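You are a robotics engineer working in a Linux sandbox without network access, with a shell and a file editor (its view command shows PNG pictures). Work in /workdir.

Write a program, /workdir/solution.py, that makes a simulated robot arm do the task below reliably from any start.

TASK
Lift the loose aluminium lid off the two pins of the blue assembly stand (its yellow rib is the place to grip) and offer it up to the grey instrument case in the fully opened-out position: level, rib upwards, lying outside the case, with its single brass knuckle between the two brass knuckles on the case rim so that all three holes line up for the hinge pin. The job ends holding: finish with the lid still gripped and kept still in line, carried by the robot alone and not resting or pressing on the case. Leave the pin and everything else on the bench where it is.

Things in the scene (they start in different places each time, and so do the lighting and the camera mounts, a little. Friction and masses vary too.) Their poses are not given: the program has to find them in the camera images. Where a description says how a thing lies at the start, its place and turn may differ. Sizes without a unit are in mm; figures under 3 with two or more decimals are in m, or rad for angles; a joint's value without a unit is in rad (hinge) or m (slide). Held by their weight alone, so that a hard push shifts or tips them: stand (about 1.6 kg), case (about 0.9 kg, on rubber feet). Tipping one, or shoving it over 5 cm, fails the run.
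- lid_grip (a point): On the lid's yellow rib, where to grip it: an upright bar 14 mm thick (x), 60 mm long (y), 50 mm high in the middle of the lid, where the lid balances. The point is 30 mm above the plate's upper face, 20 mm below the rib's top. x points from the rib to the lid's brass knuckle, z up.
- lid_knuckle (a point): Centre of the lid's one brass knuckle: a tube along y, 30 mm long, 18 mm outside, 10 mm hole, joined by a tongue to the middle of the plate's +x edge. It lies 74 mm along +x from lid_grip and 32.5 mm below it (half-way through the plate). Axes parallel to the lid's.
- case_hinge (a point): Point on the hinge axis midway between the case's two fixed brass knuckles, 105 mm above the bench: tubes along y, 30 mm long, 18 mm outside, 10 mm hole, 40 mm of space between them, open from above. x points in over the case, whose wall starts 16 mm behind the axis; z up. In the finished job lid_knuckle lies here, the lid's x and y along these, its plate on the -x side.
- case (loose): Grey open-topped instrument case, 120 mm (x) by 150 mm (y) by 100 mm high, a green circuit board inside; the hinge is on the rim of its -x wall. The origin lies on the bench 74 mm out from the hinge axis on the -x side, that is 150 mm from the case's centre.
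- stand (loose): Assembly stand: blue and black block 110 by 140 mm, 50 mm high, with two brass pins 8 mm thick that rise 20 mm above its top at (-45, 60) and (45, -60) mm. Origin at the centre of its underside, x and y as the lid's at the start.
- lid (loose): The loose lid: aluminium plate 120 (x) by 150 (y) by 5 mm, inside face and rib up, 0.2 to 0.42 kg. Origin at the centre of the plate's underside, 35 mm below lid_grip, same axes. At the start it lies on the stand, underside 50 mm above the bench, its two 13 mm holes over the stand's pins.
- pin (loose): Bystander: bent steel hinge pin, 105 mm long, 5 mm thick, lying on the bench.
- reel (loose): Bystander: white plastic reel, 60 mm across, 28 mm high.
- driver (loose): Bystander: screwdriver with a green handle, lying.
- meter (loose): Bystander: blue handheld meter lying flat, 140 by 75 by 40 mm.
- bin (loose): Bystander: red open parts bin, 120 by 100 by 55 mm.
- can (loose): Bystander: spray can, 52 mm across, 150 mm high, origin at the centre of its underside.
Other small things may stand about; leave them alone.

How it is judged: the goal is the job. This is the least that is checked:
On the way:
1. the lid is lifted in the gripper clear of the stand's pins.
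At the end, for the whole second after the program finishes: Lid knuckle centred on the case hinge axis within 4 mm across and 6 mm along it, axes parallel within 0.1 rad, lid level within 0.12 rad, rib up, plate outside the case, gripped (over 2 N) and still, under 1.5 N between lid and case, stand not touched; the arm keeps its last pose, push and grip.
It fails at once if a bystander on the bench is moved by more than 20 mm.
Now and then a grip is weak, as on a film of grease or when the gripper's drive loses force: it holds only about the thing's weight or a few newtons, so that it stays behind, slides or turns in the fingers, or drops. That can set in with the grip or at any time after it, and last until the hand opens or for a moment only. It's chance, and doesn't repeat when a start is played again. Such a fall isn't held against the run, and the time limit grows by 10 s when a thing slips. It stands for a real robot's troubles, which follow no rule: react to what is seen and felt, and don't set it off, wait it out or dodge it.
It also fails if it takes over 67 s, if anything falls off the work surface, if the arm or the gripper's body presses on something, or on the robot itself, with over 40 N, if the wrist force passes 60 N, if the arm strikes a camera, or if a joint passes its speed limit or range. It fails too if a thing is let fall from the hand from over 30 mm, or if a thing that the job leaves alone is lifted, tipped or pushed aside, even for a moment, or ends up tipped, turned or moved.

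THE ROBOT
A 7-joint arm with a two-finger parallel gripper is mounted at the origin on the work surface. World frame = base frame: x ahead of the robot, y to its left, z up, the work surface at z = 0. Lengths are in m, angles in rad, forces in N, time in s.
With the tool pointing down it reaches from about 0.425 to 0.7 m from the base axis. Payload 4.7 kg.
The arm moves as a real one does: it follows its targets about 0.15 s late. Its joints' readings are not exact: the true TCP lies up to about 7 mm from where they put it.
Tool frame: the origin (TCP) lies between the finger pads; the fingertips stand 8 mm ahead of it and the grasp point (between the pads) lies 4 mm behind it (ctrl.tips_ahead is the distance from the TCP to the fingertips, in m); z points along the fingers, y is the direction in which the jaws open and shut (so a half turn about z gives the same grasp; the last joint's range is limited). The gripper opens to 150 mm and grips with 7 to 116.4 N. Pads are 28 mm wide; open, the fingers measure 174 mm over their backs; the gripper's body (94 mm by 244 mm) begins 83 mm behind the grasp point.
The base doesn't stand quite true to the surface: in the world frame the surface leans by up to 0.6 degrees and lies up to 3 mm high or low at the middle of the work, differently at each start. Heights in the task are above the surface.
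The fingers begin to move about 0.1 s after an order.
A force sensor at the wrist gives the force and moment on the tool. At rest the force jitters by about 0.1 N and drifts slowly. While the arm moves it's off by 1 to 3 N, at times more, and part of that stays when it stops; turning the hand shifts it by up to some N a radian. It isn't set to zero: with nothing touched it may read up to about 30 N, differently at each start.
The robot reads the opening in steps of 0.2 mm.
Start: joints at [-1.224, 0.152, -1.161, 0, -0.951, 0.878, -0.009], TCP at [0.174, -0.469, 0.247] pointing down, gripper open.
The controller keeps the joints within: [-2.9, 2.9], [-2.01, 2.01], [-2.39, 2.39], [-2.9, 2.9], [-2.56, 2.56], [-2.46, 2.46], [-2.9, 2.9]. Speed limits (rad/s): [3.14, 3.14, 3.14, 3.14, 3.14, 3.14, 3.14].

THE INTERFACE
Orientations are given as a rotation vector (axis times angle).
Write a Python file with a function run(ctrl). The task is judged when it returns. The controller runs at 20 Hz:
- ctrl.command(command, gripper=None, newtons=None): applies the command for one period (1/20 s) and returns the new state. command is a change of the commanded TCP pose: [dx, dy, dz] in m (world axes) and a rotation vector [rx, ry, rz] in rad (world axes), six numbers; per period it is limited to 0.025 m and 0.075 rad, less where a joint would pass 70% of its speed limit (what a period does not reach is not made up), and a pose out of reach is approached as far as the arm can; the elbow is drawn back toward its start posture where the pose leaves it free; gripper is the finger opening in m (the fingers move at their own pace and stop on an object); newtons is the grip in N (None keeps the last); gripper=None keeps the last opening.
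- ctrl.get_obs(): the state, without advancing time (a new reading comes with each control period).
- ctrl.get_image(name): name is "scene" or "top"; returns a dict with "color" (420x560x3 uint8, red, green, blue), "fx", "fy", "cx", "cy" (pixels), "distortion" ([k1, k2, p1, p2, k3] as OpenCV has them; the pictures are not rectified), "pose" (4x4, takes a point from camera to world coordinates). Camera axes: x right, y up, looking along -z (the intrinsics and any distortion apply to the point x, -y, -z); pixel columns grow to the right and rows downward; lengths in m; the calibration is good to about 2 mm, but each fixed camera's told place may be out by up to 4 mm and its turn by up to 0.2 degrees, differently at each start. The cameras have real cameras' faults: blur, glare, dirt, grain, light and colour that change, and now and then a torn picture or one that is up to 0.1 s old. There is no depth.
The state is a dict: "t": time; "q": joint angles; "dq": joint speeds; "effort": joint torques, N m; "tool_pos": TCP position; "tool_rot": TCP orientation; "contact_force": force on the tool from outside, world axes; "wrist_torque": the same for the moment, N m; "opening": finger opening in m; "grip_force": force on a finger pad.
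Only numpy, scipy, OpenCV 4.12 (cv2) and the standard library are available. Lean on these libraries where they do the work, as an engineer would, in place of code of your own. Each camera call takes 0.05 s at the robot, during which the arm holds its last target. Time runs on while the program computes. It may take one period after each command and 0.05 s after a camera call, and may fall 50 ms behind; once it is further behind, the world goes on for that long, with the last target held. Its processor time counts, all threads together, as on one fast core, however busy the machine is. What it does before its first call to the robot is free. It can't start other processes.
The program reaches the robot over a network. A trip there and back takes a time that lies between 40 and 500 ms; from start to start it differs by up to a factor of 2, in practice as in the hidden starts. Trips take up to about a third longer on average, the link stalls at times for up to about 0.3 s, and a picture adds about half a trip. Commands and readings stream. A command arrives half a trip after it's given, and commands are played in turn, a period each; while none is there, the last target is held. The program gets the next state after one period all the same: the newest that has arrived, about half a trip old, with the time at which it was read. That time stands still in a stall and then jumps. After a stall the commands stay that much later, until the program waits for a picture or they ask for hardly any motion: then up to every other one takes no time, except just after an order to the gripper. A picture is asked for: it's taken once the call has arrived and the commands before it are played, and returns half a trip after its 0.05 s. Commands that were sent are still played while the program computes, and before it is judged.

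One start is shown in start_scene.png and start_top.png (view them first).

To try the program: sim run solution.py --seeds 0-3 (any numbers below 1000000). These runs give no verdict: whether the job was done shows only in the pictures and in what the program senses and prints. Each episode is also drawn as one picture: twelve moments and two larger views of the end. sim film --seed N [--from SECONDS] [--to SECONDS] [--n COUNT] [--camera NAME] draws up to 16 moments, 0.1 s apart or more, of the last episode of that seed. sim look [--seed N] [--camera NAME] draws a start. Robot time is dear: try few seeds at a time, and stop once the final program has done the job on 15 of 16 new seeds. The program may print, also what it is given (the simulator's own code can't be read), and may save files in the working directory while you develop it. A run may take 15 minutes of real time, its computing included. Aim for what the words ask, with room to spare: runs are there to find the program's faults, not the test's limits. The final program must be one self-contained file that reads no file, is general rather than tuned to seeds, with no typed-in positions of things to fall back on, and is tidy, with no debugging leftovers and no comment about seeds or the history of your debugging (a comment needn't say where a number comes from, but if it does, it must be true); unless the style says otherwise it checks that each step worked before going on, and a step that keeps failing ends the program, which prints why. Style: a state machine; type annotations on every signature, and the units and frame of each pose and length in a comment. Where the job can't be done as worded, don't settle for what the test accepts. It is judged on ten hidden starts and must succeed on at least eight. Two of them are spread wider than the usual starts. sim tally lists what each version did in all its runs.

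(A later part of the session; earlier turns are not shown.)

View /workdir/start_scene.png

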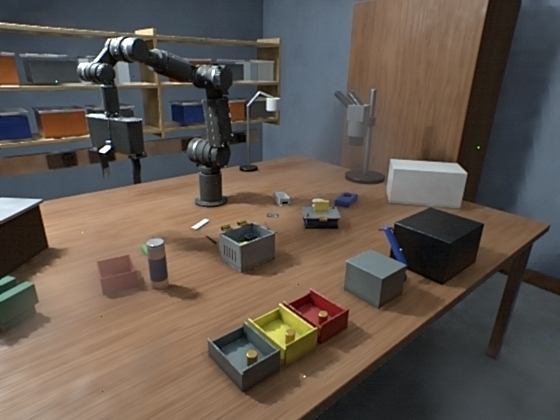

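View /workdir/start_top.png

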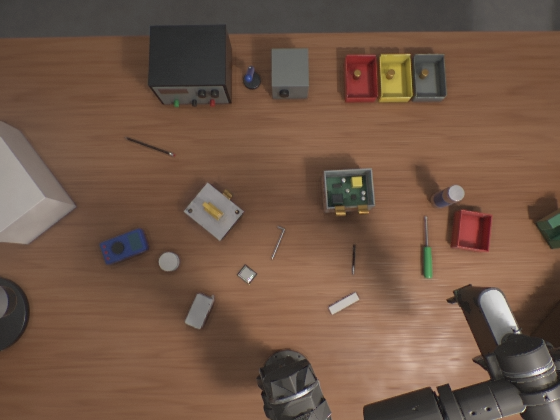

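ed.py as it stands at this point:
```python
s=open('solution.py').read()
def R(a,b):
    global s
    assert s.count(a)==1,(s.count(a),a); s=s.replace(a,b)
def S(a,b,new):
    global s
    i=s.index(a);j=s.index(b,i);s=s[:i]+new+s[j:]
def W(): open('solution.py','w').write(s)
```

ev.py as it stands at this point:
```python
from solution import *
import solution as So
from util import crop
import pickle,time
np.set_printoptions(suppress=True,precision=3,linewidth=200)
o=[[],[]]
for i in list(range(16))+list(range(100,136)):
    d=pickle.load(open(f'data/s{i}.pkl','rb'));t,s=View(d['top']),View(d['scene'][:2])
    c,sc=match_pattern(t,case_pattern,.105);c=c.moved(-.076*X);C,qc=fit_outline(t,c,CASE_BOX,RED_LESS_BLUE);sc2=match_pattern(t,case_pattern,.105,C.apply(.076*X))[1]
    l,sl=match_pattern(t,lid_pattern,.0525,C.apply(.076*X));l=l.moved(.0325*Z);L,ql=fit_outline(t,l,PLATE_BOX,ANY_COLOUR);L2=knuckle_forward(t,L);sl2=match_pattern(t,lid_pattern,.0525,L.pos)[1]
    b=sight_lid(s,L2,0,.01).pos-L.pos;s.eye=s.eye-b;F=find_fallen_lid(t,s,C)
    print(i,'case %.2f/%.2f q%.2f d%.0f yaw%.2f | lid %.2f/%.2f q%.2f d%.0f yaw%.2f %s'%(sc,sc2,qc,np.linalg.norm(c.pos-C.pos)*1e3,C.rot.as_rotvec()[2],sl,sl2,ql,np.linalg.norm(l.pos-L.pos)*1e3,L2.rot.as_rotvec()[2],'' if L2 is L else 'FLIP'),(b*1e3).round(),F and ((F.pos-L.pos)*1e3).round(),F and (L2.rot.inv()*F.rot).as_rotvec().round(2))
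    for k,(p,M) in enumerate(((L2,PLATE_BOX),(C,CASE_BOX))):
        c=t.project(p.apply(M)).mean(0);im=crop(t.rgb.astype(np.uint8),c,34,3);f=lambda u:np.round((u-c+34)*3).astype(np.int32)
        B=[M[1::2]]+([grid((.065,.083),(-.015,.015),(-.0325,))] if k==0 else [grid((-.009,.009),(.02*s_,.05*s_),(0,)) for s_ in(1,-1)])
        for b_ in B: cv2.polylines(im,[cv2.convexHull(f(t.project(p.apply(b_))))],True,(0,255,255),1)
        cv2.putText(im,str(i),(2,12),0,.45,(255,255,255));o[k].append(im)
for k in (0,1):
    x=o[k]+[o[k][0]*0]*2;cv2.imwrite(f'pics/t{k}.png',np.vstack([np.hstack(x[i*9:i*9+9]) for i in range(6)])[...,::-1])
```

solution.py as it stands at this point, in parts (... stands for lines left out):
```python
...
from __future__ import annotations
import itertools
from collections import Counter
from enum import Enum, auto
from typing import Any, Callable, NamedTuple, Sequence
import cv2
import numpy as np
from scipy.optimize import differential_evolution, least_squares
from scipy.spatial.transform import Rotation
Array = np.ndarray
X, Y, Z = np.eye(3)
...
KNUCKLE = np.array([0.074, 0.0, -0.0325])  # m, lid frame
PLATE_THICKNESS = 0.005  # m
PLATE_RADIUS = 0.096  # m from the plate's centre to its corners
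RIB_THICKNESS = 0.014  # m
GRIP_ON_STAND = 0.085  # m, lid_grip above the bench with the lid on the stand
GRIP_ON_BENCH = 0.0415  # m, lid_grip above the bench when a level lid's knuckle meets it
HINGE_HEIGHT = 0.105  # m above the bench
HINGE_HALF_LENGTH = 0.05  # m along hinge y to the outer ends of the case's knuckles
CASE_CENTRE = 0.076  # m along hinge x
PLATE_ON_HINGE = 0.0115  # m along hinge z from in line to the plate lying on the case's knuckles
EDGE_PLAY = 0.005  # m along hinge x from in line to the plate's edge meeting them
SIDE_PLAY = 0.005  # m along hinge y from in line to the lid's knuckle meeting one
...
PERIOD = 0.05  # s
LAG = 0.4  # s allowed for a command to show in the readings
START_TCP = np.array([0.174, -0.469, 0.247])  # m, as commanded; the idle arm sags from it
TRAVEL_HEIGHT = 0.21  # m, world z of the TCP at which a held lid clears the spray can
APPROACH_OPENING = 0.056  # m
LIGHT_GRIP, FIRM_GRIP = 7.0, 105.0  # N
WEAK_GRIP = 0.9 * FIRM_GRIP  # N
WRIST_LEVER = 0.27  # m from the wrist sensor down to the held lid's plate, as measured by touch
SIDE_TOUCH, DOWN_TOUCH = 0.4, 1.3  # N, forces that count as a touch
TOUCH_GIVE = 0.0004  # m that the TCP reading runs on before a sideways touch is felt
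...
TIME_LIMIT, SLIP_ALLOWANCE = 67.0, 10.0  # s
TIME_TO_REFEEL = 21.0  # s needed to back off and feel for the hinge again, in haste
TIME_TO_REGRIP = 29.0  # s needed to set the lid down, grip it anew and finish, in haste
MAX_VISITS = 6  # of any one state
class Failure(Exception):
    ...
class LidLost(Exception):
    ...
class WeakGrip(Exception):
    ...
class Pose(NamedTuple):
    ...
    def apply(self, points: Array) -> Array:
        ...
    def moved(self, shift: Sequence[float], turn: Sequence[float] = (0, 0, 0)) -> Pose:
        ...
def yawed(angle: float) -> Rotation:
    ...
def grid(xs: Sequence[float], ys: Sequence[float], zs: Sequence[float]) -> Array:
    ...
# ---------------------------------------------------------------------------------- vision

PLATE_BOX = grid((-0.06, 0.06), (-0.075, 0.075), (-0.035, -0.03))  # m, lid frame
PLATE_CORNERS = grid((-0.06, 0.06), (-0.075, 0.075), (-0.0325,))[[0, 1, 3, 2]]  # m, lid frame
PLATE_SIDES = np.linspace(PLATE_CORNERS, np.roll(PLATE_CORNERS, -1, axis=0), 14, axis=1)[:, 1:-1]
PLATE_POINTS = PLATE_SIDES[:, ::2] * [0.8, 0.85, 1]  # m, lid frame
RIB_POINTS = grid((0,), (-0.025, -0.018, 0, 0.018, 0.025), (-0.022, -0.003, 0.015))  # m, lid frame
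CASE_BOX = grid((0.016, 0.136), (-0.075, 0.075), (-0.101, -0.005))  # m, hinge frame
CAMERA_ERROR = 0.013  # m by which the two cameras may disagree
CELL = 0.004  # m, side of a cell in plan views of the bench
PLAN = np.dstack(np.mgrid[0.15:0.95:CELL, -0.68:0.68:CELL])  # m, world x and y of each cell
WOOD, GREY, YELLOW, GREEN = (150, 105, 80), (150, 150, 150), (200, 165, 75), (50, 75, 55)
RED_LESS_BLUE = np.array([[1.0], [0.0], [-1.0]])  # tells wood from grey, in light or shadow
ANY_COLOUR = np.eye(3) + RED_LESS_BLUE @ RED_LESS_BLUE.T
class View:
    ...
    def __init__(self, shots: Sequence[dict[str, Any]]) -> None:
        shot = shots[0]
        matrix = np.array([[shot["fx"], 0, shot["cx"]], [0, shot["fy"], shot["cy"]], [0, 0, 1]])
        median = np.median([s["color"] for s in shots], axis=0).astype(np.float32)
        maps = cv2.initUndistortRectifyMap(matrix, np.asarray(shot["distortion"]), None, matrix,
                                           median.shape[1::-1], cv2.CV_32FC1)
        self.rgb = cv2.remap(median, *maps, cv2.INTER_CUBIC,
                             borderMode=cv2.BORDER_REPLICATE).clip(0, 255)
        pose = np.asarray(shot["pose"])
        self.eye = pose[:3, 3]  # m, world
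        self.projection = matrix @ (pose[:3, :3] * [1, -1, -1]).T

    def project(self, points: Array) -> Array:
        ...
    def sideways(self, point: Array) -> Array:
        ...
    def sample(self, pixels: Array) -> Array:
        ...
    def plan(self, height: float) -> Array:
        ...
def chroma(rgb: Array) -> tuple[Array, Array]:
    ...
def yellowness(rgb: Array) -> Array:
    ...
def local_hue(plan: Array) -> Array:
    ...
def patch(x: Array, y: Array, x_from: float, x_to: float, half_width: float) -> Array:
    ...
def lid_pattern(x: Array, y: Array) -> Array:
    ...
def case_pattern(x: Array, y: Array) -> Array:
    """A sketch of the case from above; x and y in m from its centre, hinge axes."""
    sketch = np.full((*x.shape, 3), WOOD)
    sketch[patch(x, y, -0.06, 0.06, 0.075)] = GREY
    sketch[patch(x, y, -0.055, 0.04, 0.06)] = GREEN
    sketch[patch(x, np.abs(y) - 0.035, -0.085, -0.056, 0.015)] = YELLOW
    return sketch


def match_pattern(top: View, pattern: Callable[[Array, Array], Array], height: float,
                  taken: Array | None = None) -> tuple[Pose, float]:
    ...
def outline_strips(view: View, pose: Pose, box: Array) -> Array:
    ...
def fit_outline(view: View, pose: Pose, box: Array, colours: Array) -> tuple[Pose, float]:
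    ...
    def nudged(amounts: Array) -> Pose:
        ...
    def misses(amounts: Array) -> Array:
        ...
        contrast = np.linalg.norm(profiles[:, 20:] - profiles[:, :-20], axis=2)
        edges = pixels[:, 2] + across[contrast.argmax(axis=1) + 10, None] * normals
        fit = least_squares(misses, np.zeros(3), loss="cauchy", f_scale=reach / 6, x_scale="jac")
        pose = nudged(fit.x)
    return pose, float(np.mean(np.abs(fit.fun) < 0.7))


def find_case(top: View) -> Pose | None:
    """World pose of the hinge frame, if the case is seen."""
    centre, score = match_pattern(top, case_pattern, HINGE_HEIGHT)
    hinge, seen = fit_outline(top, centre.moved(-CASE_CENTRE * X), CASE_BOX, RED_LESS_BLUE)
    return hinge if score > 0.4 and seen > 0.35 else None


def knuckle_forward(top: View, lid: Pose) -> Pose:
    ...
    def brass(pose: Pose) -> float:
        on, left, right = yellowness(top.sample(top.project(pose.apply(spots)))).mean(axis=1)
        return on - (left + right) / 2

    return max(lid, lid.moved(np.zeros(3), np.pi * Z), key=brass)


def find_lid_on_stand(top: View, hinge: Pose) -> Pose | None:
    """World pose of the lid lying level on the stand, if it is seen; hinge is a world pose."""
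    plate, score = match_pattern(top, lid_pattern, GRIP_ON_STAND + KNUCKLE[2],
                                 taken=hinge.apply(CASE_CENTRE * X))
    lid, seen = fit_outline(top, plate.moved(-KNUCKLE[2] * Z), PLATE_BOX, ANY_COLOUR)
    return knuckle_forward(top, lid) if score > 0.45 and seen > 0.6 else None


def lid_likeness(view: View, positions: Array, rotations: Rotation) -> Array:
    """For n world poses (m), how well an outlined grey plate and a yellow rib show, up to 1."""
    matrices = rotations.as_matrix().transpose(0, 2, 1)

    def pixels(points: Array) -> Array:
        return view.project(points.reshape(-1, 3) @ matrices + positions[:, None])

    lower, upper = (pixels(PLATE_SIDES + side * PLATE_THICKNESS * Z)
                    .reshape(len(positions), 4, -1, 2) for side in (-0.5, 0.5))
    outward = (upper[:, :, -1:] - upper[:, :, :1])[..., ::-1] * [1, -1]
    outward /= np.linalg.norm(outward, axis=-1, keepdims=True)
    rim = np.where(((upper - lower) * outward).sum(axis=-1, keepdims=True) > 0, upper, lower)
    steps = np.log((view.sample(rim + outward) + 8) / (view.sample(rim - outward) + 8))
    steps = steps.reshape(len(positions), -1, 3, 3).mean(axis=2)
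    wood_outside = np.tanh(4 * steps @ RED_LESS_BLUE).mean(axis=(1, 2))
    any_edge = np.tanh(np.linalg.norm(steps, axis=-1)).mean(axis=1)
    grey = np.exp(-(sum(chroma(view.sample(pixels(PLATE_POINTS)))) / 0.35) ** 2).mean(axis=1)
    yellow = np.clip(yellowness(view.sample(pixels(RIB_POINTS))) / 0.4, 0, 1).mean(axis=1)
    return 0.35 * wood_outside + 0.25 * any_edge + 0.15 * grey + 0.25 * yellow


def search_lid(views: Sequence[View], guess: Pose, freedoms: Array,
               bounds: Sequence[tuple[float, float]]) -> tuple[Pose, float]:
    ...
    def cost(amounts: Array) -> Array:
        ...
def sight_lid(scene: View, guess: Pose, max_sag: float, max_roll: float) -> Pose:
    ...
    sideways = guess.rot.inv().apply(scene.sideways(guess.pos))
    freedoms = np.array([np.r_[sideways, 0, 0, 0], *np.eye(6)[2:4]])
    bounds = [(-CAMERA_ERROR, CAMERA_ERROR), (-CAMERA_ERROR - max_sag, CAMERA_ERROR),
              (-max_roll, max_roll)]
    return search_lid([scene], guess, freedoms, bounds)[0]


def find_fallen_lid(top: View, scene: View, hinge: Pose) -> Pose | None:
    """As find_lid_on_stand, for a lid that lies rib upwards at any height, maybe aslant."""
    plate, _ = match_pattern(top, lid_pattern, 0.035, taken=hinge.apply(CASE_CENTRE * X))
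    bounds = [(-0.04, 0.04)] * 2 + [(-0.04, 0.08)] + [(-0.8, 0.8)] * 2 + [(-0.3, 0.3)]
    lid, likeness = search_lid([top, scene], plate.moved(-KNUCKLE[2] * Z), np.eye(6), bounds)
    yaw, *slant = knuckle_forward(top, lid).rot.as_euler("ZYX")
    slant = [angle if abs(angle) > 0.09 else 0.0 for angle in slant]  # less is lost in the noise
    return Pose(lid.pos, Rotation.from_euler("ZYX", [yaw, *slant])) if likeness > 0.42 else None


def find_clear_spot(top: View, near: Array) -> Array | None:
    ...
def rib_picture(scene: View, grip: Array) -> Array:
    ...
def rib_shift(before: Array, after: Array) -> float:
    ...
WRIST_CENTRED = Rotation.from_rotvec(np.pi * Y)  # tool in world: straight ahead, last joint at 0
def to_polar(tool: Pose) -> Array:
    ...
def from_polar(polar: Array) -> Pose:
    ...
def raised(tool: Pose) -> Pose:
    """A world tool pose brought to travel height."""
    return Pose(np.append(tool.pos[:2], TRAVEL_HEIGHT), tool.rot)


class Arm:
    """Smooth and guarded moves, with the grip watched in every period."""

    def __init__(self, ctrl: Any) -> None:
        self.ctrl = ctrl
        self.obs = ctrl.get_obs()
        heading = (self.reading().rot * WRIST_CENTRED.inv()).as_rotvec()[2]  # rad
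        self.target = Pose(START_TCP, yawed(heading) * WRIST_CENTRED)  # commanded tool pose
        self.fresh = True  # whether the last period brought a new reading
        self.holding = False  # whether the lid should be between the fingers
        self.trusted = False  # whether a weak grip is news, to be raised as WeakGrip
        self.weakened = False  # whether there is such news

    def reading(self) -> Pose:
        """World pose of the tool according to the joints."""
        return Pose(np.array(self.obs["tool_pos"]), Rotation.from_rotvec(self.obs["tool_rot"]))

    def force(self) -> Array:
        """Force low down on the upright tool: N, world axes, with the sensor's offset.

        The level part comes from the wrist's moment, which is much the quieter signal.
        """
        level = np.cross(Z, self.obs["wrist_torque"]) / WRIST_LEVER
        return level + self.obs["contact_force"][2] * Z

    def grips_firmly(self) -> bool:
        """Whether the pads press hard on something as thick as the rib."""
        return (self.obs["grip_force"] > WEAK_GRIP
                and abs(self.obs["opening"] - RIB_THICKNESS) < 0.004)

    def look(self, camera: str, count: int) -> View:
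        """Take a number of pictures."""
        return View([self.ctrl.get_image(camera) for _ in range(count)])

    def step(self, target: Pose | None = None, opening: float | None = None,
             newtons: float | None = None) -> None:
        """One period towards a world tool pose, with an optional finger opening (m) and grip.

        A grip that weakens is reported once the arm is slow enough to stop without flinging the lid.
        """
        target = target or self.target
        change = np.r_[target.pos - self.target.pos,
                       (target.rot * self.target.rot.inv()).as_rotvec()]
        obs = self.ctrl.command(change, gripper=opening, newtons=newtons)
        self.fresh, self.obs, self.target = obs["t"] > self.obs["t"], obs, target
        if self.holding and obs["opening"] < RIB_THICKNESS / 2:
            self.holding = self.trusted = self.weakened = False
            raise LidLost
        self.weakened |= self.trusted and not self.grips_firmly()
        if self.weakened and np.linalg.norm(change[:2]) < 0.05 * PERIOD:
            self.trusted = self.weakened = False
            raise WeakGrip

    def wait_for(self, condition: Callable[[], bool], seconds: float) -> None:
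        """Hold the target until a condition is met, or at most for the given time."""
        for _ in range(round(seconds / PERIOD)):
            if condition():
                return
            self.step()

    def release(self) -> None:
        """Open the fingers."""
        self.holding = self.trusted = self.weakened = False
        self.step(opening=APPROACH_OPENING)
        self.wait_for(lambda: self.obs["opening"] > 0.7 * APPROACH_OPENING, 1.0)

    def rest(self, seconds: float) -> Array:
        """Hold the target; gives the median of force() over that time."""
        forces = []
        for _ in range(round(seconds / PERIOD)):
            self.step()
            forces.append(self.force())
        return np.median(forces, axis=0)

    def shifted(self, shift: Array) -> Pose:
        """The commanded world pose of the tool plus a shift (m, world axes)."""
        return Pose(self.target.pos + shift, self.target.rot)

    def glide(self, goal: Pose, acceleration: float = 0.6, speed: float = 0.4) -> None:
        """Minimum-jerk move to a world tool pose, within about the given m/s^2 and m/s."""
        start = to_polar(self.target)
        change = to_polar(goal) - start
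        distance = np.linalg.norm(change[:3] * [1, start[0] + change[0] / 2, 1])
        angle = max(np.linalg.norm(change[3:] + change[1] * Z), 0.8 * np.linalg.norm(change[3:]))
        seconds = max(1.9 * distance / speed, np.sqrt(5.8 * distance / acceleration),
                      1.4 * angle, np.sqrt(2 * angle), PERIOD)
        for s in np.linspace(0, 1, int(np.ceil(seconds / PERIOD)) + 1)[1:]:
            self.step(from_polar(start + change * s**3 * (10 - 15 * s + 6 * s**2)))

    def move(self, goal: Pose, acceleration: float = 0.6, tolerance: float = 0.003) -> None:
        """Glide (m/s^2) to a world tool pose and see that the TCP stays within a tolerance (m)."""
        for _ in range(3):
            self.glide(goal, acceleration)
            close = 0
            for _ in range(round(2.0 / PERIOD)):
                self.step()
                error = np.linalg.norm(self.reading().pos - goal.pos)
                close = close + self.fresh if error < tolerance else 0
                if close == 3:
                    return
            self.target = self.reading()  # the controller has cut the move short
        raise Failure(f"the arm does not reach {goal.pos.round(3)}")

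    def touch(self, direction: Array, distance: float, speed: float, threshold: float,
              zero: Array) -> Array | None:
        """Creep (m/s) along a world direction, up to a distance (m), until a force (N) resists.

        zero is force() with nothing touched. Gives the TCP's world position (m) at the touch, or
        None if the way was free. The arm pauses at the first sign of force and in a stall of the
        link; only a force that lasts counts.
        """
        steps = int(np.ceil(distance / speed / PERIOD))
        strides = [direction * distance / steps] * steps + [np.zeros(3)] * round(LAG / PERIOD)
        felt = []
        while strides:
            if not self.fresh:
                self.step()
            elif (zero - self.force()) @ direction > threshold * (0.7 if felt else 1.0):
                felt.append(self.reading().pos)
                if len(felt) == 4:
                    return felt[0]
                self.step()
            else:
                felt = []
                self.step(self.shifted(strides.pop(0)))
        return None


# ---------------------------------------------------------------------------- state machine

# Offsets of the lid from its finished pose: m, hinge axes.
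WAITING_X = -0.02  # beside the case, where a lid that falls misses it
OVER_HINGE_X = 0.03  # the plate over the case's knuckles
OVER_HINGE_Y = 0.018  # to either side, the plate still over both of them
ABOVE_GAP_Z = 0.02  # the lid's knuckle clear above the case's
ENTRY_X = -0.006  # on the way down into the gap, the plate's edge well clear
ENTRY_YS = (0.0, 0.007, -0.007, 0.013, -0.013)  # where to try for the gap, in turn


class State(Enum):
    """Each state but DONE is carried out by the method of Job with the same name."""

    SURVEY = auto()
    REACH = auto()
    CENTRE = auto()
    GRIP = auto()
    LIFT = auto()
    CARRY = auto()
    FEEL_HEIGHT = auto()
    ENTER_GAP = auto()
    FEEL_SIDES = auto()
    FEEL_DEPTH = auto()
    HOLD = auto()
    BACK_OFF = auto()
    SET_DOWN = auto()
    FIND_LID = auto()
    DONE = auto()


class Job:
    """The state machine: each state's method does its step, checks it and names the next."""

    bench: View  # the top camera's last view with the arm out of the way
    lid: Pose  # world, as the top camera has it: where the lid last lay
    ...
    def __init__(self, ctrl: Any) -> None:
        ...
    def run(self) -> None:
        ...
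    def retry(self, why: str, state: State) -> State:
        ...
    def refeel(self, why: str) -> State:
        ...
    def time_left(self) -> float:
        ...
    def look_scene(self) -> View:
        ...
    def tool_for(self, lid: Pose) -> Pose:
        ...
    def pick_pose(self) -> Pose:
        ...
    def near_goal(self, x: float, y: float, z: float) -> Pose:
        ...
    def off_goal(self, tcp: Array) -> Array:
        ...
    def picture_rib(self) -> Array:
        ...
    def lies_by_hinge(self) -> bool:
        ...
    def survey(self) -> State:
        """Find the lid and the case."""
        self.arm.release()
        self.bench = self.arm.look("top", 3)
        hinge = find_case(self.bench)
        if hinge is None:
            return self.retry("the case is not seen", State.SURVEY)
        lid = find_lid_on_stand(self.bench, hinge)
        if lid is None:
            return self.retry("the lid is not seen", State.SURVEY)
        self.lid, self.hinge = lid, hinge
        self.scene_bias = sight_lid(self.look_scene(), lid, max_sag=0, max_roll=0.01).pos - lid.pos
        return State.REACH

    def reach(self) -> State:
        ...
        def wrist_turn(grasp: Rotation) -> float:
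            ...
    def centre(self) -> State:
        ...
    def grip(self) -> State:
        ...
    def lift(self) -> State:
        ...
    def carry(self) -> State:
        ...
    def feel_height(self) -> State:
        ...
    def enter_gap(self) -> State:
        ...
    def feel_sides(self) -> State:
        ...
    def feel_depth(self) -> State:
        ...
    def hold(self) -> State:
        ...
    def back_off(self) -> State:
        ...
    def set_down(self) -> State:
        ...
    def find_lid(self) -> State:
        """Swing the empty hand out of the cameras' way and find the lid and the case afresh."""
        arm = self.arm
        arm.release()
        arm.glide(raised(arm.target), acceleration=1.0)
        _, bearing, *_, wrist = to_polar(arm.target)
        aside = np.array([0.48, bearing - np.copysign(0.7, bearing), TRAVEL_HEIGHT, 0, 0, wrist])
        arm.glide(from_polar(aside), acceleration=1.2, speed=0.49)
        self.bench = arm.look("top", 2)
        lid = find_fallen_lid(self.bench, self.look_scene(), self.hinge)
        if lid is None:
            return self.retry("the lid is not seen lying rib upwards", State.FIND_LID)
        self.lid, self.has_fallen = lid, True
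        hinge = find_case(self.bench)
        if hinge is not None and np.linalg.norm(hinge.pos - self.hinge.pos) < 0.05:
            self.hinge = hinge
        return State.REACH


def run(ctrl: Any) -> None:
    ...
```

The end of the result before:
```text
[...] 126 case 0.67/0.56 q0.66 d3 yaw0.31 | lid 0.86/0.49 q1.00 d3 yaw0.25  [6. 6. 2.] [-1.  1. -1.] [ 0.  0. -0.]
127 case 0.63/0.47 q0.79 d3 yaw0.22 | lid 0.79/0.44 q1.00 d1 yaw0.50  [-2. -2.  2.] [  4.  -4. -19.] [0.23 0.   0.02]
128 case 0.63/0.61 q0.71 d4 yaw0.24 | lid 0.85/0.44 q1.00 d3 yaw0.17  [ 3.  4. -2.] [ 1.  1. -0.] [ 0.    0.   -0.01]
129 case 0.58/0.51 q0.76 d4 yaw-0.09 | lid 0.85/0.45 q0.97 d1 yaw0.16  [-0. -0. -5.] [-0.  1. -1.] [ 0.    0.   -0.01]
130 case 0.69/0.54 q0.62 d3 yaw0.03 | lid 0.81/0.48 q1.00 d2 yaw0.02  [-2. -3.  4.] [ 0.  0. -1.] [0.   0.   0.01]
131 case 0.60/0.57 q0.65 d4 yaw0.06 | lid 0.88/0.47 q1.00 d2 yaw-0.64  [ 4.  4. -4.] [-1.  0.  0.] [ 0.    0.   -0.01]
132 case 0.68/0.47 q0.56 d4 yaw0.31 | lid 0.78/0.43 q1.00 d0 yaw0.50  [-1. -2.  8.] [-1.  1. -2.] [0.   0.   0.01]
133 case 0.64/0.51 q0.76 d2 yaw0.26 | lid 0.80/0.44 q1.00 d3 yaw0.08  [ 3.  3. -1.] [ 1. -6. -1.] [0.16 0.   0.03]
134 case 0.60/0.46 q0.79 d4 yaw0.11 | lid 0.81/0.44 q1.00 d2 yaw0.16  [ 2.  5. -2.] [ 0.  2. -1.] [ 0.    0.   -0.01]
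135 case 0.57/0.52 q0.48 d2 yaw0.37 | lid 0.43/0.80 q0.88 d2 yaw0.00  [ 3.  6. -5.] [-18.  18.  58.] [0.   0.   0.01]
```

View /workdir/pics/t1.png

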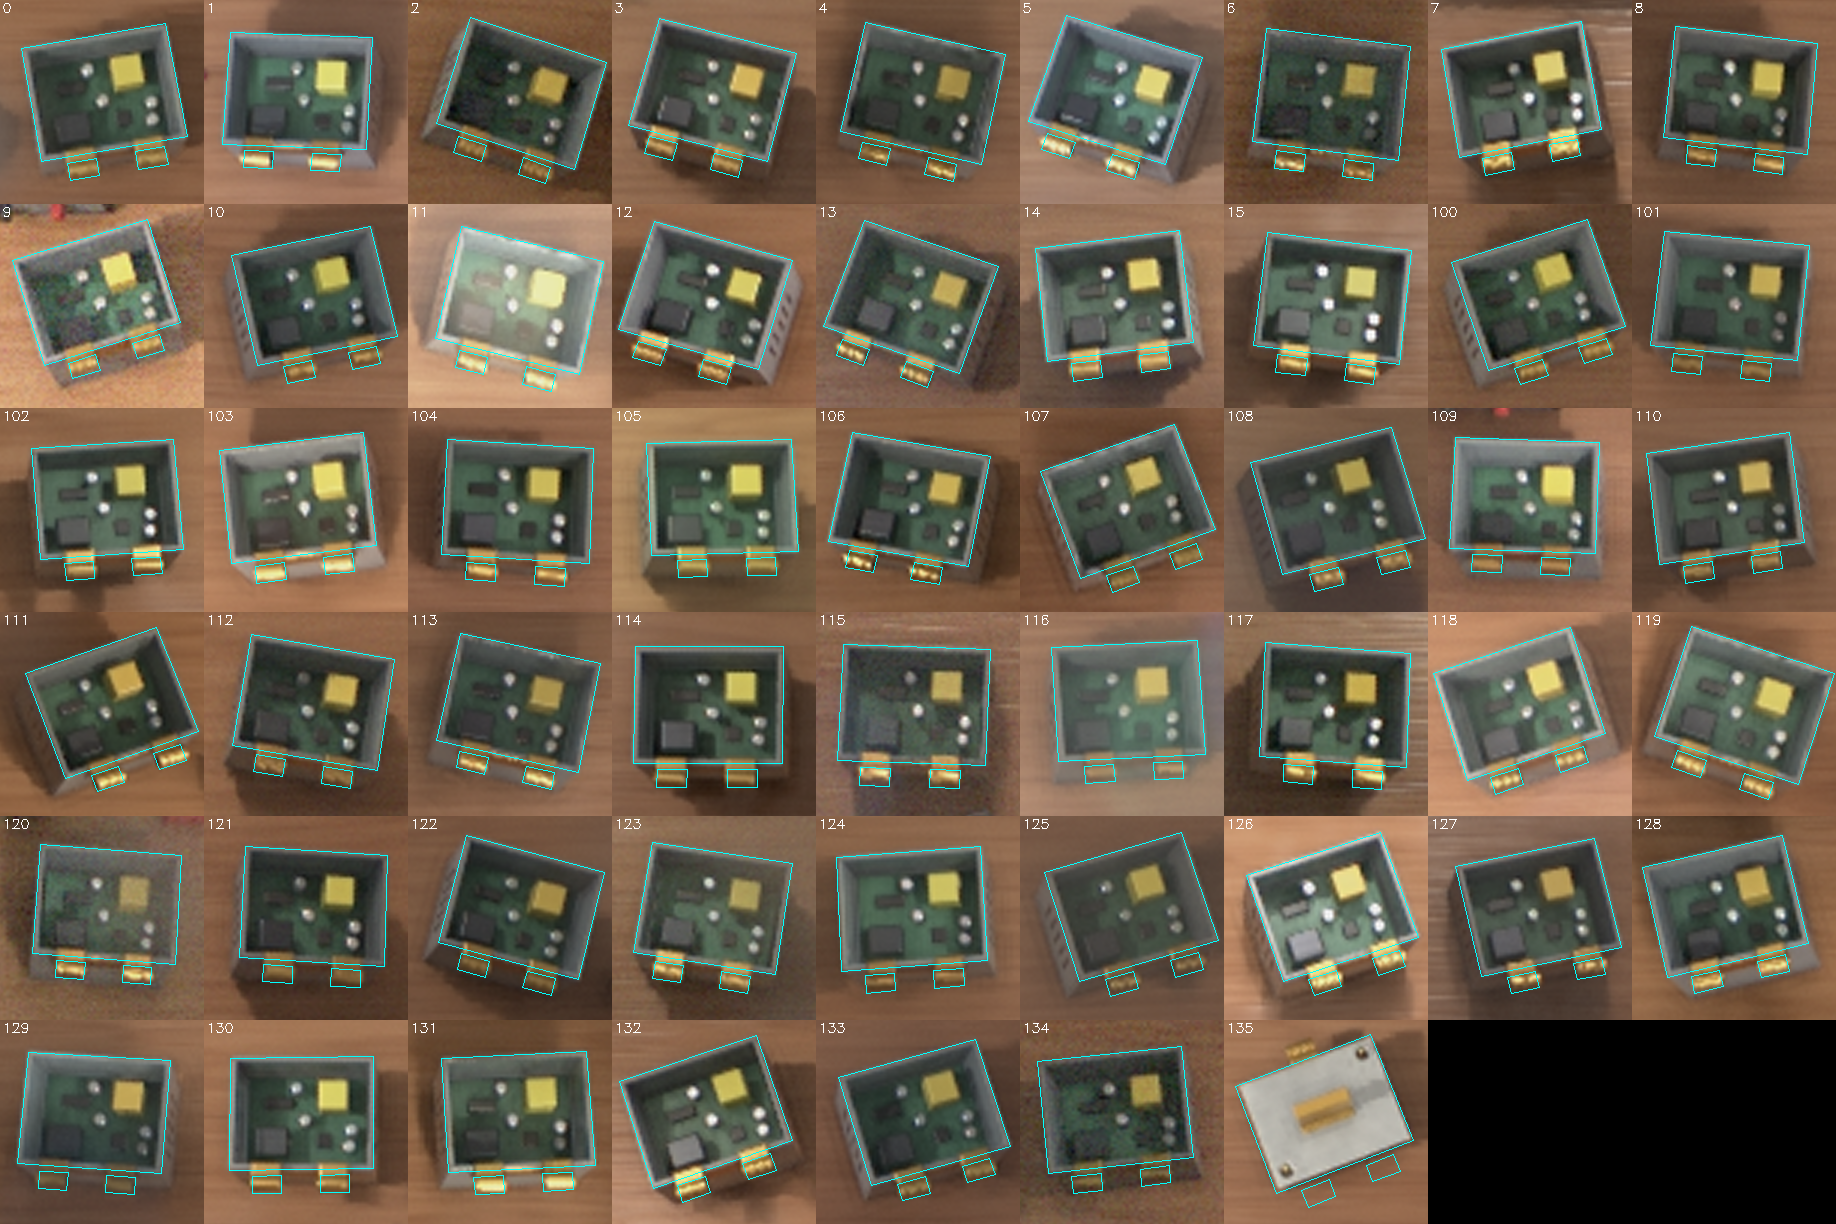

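```bash
cd /workdir; python3 - <<'E'
from ed import *
R('''    sketch[patch(x, np.abs(y) - 0.035''','''    sketch[patch(x, y + 0.033, -0.002, 0.028, 0.015)] = YELLOW
    sketch[patch(x, np.abs(y) - 0.035''')
R('''def find_case(top: View) -> Pose | None:
    """World pose of the hinge frame, if the case is seen."""
    centre, score = match_pattern(top, case_pattern, HINGE_HEIGHT)''','''def find_case(top: View, lid: Pose) -> Pose | None:
    """World pose of the hinge frame, if the case is seen; lid is the lid's world pose."""
    centre, score = match_pattern(top, case_pattern, HINGE_HEIGHT, taken=lid.pos)''')
S('def find_lid_on_stand','    lid, seen','''def find_lid_on_stand(top: View) -> Pose | None:
    """World pose of the lid as it lies level on the stand, if it is seen."""
    plate, score = match_pattern(top, lid_pattern, GRIP_ON_STAND + KNUCKLE[2])
''')
R("score > 0.45 and seen > 0.6","score > 0.52 and seen > 0.6")
S("        hinge = find_case(self.bench)\n        if hinge is None","        self.lid, self.hinge = lid",'''        lid = find_lid_on_stand(self.bench)
        if lid is None:
            return self.retry("the lid is not seen", State.SURVEY)
        hinge = find_case(self.bench, lid)
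        if hinge is None:
            return self.retry("the case is not seen", State.SURVEY)
        self.seat = lid
''')
R("    lid: Pose  # world, as","    seat: Pose  # world, as the top camera has it: the lid on the stand\n    lid: Pose  # world, as")
R("find_case(self.bench)","find_case(self.bench, lid)")
S('def find_fallen_lid','    bounds = [(-0.04, 0.04)]','''def find_fallen_lid(top: View, scene: View, seat: Pose, hinge: Pose) -> Pose | None:
    """World pose of a lid that lies rib upwards at any height, maybe aslant, if it is seen.

    seat is the world pose it had on the stand, and hinge the case's.
    """
    plate, _ = match_pattern(top, lid_pattern, 0.035, taken=hinge.apply(CASE_CENTRE * X))
    if np.linalg.norm((plate.pos - seat.pos)[:2]) < 0.02:
        lid, seen = fit_outline(top, seat, PLATE_BOX, ANY_COLOUR)
        if seen > 0.8 and np.linalg.norm(lid.pos - seat.pos) < 0.005:
            return lid
''')
R("self.look_scene(), self.hinge)","self.look_scene(), self.seat, self.hinge)")
R('''    yellow = np.clip(yellowness(view.sample(pixels(RIB_POINTS))) / 0.4, 0, 1).mean(axis=1)
    return 0.35 * wood_outside + 0.25 * any_edge + 0.15 * grey + 0.25 * yellow''','''    rib, beyond = (np.clip(yellowness(view.sample(pixels(points))) / 0.4, 0, 1).mean(axis=1)
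                   for points in (RIB_POINTS, ABOVE_RIB))
    yellow = rib - (0 if view.overhead else beyond)
    return 0.35 * wood_outside + 0.25 * any_edge + 0.15 * grey + 0.25 * yellow''')
R("CASE_BOX =","ABOVE_RIB = grid((0,), (-0.025, -0.015, 0.015, 0.025), (0.03, 0.036))  # m, lid frame\nCASE_BOX =")
R("        self.projection =","        self.overhead = pose[2, 2] > 0.9  # whether the camera looks nearly straight down\n        self.projection =")
W()
t=open('ev.py').read()
a=t.index("    c,sc=match");b=t.index("    l,sl=match");c=t.index("    b=sight")
t=t[:a]+t[b:c].replace(",C.apply(.076*X))",")")+t[a:b].replace("case_pattern,.105);","case_pattern,.105,L.pos);")+t[c:].replace("(t,s,C)","(t,s,C,C)")
open('ev.py','w').write(t)
E
python3 ev.py
```

```text
0 case 0.76/0.45 q0.76 d3 yaw0.17 | lid 0.73/0.45 q0.97 d6 yaw-0.60  [ 1.  1. 12.] [ 0. -2.  3.] [ 0.  0. -0.]
1 case 0.71/0.53 q0.78 d4 yaw-0.06 | lid 0.84/0.39 q1.00 d1 yaw0.60  [-2. -3. -2.] [-0.  1. -0.] [ 0.  0. -0.]
2 case 0.73/0.46 q0.80 d1 yaw-0.31 | lid 0.83/0.49 q1.00 d3 yaw-0.44  [-3. -3.  3.] [-0. -1.  0.] [0. 0. 0.]
3 case 0.81/0.53 q0.62 d0 yaw-0.24 | lid 0.82/0.45 q1.00 d3 yaw0.31  [1. 1. 0.] [ 0. -0.  0.] [ 0.  0. -0.]
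4 case 0.81/0.44 q0.82 d5 yaw-0.22 | lid 0.84/0.47 q1.00 d1 yaw-0.69  [-1. -1.  5.] [-0. -0.  0.] [ 0.    0.   -0.01]
5 case 0.73/0.51 q0.74 d5 yaw-0.33 | lid 0.84/0.41 q1.00 d1 yaw-0.09  [-1. -1. -4.] [-1.  1. -1.] [ 0.  0. -0.]
6 case 0.79/0.48 q0.76 d3 yaw-0.12 | lid 0.80/0.49 q0.91 d2 yaw-0.01  [1. 1. 4.] [ 1. -1.  0.] [ 0.  0. -0.]
7 case 0.78/0.43 q0.71 d3 yaw0.23 | lid 0.81/0.45 q1.00 d1 yaw-0.45  [1. 2. 5.] [-0. -0. -0.] [ 0.    0.   -0.01]
8 case 0.71/0.42 q0.69 d4 yaw-0.09 | lid 0.79/0.46 q1.00 d1 yaw-0.06  [ 5.  4. -7.] [-0.  0. -0.] [0. 0. 0.]
9 case 0.65/0.53 q1.00 d2 yaw0.29 | lid 0.79/0.46 q1.00 d1 yaw0.48  [-2. -3.  5.] [-1.  1. -1.] [ 0.  0. -0.]
10 case 0.69/0.43 q0.91 d4 yaw0.23 | lid 0.86/0.44 q1.00 d2 yaw-0.34  [3. 3. 4.] [ 0. -1.  1.] [ 0.  0. -0.]
11 case 0.64/0.47 q0.71 d3 yaw-0.26 | lid 0.71/0.48 q1.00 d1 yaw-0.55  [ 1.  1. -7.] [-2.  0. -2.] [ 0.  0. -0.]
12 case 0.72/0.53 q0.74 d4 yaw-0.27 | lid 0.84/0.42 q1.00 d0 yaw0.09  [-0. -0. -1.] [-1.  1. -1.] [0.   0.   0.01]
13 case 0.80/0.49 q0.61 d3 yaw-0.35 | lid 0.80/0.43 q1.00 d4 yaw0.18  [-1. -1.  1.] [0. 0. 0.] [0. 0. 0.]
14 case 0.76/0.46 q0.85 d3 yaw0.15 | lid 0.85/0.46 q1.00 d4 yaw0.55  [-1. -2. 12.] [-5.  5. -3.] [-0.21 -0.    0.01]
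15 case 0.72/0.46 q0.53 d5 yaw-0.11 | lid 0.85/0.48 q1.00 d3 yaw-0.40  [1. 1. 1.] [-3. -1.  4.] [ 0.    0.   -0.02]
100 case 0.69/0.42 q0.91 d2 yaw0.29 | lid 0.76/0.42 q0.97 d2 yaw-0.16  [7. 6. 1.] [ 1. -3.  3.] [0. 0. 0.]
101 case 0.79/0.45 q0.82 d3 yaw-0.09 | lid 0.80/0.42 q1.00 d0 yaw-0.36  [-0. -0. -0.] [-0.  1. -1.] [ 0.    0.   -0.01]
102 case 0.73/0.48 q0.66 d3 yaw0.04 | lid 0.82/0.46 q1.00 d1 yaw0.20  [  3.   3. -13.] [ -2. -12.   2.] [ 0.32 -0.13  0.01]
103 case 0.71/0.53 q0.63 d3 yaw0.11 | lid 0.82/0.40 q1.00 d2 yaw0.51  [ -5. -10.  -8.] [ 1. -1. -0.] [0. 0. 0.]
104 case 0.72/0.47 q0.65 d5 yaw-0.06 | lid 0.77/0.46 q1.00 d2 yaw-0.20  [ 6.  5. -3.] [ 1. -2.  1.] [0. 0. 0.]
105 case 0.70/0.43 q0.72 d2 yaw0.04 | lid 0.86/0.46 q0.97 d2 yaw-0.29  [-9. -9.  7.] [-5. -1.  4.] [-0.   -0.12 -0.01]
106 case 0.80/0.56 q0.79 d4 yaw-0.21 | lid 0.80/0.41 q1.00 d2 yaw0.07  [ 2.  3. -1.] [-1. -0.  2.] [ 0.  0. -0.]
107 case 0.77/0.46 q0.79 d3 yaw0.34 | lid 0.85/0.46 q1.00 d1 yaw0.07  [ 4.  4. -5.] [-0.  1. -0.] [ 0.    0.   -0.01]
108 case 0.68/0.40 q0.74 d3 yaw0.28 | lid 0.74/0.45 q0.88 d5 yaw0.06  [-2. -2.  9.] [-1.  1. -1.] [ 0.    0.   -0.01]
109 case 0.61/0.47 q0.80 d2 yaw-0.01 | lid 0.77/0.36 q1.00 d2 yaw-0.24  [ 5.  9. 10.] [ 0.  1. -0.] [0. 0. 0.]
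110 case 0.80/0.40 q0.83 d2 yaw0.15 | lid 0.69/0.42 q1.00 d3 yaw-0.22  [ 5.  8. -9.] [ 0.  0. -0.] [ 0.    0.   -0.01]
111 case 0.71/0.46 q0.76 d3 yaw0.33 | lid 0.81/0.45 q0.97 d2 yaw-0.02  [4. 4. 3.] [0. 1. 0.] [ 0.    0.   -0.01]
112 case 0.78/0.49 q0.71 d1 yaw-0.17 | lid 0.77/0.51 q1.00 d2 yaw-0.61  [ -2.  -2. -12.] [-2. -3. -0.] [ 0.  0. -0.]
113 case 0.75/0.41 q0.70 d3 yaw-0.23 | lid 0.84/0.49 q0.97 d3 yaw0.29  [-2. -2.  2.] [ 1. -3.  8.] [0. 0. 0.]
114 case 0.79/0.47 q0.62 d2 yaw0.02 | lid 0.85/0.46 q1.00 d3 yaw0.10  [ 7. 11.  6.] [-0.  0. -0.] [0.   0.   0.01]
115 case 0.75/0.48 q0.56 d5 yaw-0.05 | lid 0.79/0.45 q1.00 d3 yaw0.29  [-3. -6. -5.] [-1.  1. -0.] [0.   0.   0.01]
116 case 0.68/0.37 q0.83 d3 yaw0.02 | lid 0.69/0.43 q0.97 d3 yaw0.05  [-0. -0.  0.] [ 1. -1.  1.] [0.   0.   0.01]
117 case 0.75/0.40 q0.53 d4 yaw-0.08 | lid 0.81/0.44 q1.00 d4 yaw-0.05  [-3. -3.  7.] [-4.  2. -1.] [-0.   -0.1  -0.02]
118 case 0.76/0.51 q0.69 d4 yaw0.30 | lid 0.75/0.48 q1.00 d2 yaw-0.68  [-3. -5. -6.] [-1.  0. -1.] [0.   0.   0.01]
119 case 0.76/0.46 q0.66 d2 yaw-0.34 | lid 0.78/0.49 q1.00 d2 yaw-0.58  [-6. -5. -1.] [-1. -1.  1.] [ 0.  0. -0.]
120 case 0.64/0.46 q0.73 d4 yaw-0.09 | lid 0.79/0.40 q0.97 d1 yaw0.39  [ 1.  1. -4.] [-1.  0.  0.] [0. 0. 0.]
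121 case 0.70/0.50 q0.78 d8 yaw-0.09 | lid 0.80/0.47 q1.00 d5 yaw0.27  [5. 5. 4.] [-1.  0. -1.] [ 0.  0. -0.]
122 case 0.75/0.43 q0.74 d4 yaw-0.30 | lid 0.83/0.47 q1.00 d1 yaw-0.53  [1. 1. 4.] [-2.  1. -3.] [ 0.    0.   -0.01]
123 case 0.76/0.48 q0.84 d2 yaw-0.16 | lid 0.77/0.43 q1.00 d1 yaw-0.46  [-1. -2.  5.] [0. 0. 0.] [ 0.  0. -0.]
124 case 0.73/0.52 q0.88 d8 yaw0.06 | lid 0.82/0.42 q1.00 d1 yaw0.26  [0. 1. 7.] [-0.  1. -1.] [ 0.  0. -0.]
125 case 0.67/0.43 q0.85 d4 yaw0.26 | lid 0.75/0.40 q1.00 d2 yaw-0.67  [ 1.  1. -8.] [-0. -3.  1.] [0.   0.   0.02]
126 case 0.74/0.50 q0.69 d3 yaw0.31 | lid 0.86/0.49 q1.00 d3 yaw0.25  [2. 2. 6.] [-0. -0.  1.] [ 0.  0. -0.]
127 case 0.75/0.42 q0.79 d3 yaw0.22 | lid 0.79/0.44 q1.00 d1 yaw0.50  [-2. -2.  3.] [-1. -0.  1.] [ 0.  0. -0.]
128 case 0.78/0.58 q0.71 d4 yaw0.24 | lid 0.85/0.44 q1.00 d3 yaw0.17  [ 2.  3. -1.] [ 1.  1. -0.] [ 0.    0.   -0.01]
129 case 0.76/0.52 q0.73 d4 yaw-0.09 | lid 0.85/0.45 q0.97 d1 yaw0.16  [-0. -1. -4.] [-1.  1. -0.] [ 0.  0. -0.]
130 case 0.80/0.56 q0.62 d3 yaw0.03 | lid 0.81/0.48 q1.00 d2 yaw0.02  [-2. -3.  4.] [ 0.  0. -0.] [0.   0.   0.01]
131 case 0.71/0.52 q0.65 d1 yaw0.06 | lid 0.88/0.47 q1.00 d2 yaw-0.64  [ 3.  3. -2.] [-1.  0. -1.] [ 0.    0.   -0.01]
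132 case 0.79/0.51 q0.56 d4 yaw0.31 | lid 0.78/0.43 q1.00 d0 yaw0.50  [-2. -3.  8.] [-2.  1. -1.] [0.   0.   0.01]
133 case 0.77/0.43 q0.76 d6 yaw0.26 | lid 0.80/0.44 q1.00 d3 yaw0.08  [-1. -1.  2.] [-2.  0.  1.] [ 0.    0.   -0.02]
134 case 0.77/0.45 q0.79 d4 yaw0.11 | lid 0.81/0.44 q1.00 d2 yaw0.16  [ 2.  5. -0.] [-0.  2.  0.] [0. 0. 0.]
135 case 0.64/0.52 q0.86 d0 yaw-0.00 | lid 0.80/0.43 q1.00 d2 yaw0.36  [3. 3. 4.] [ 1. -0.  1.] [ 0.  0. -0.]
```

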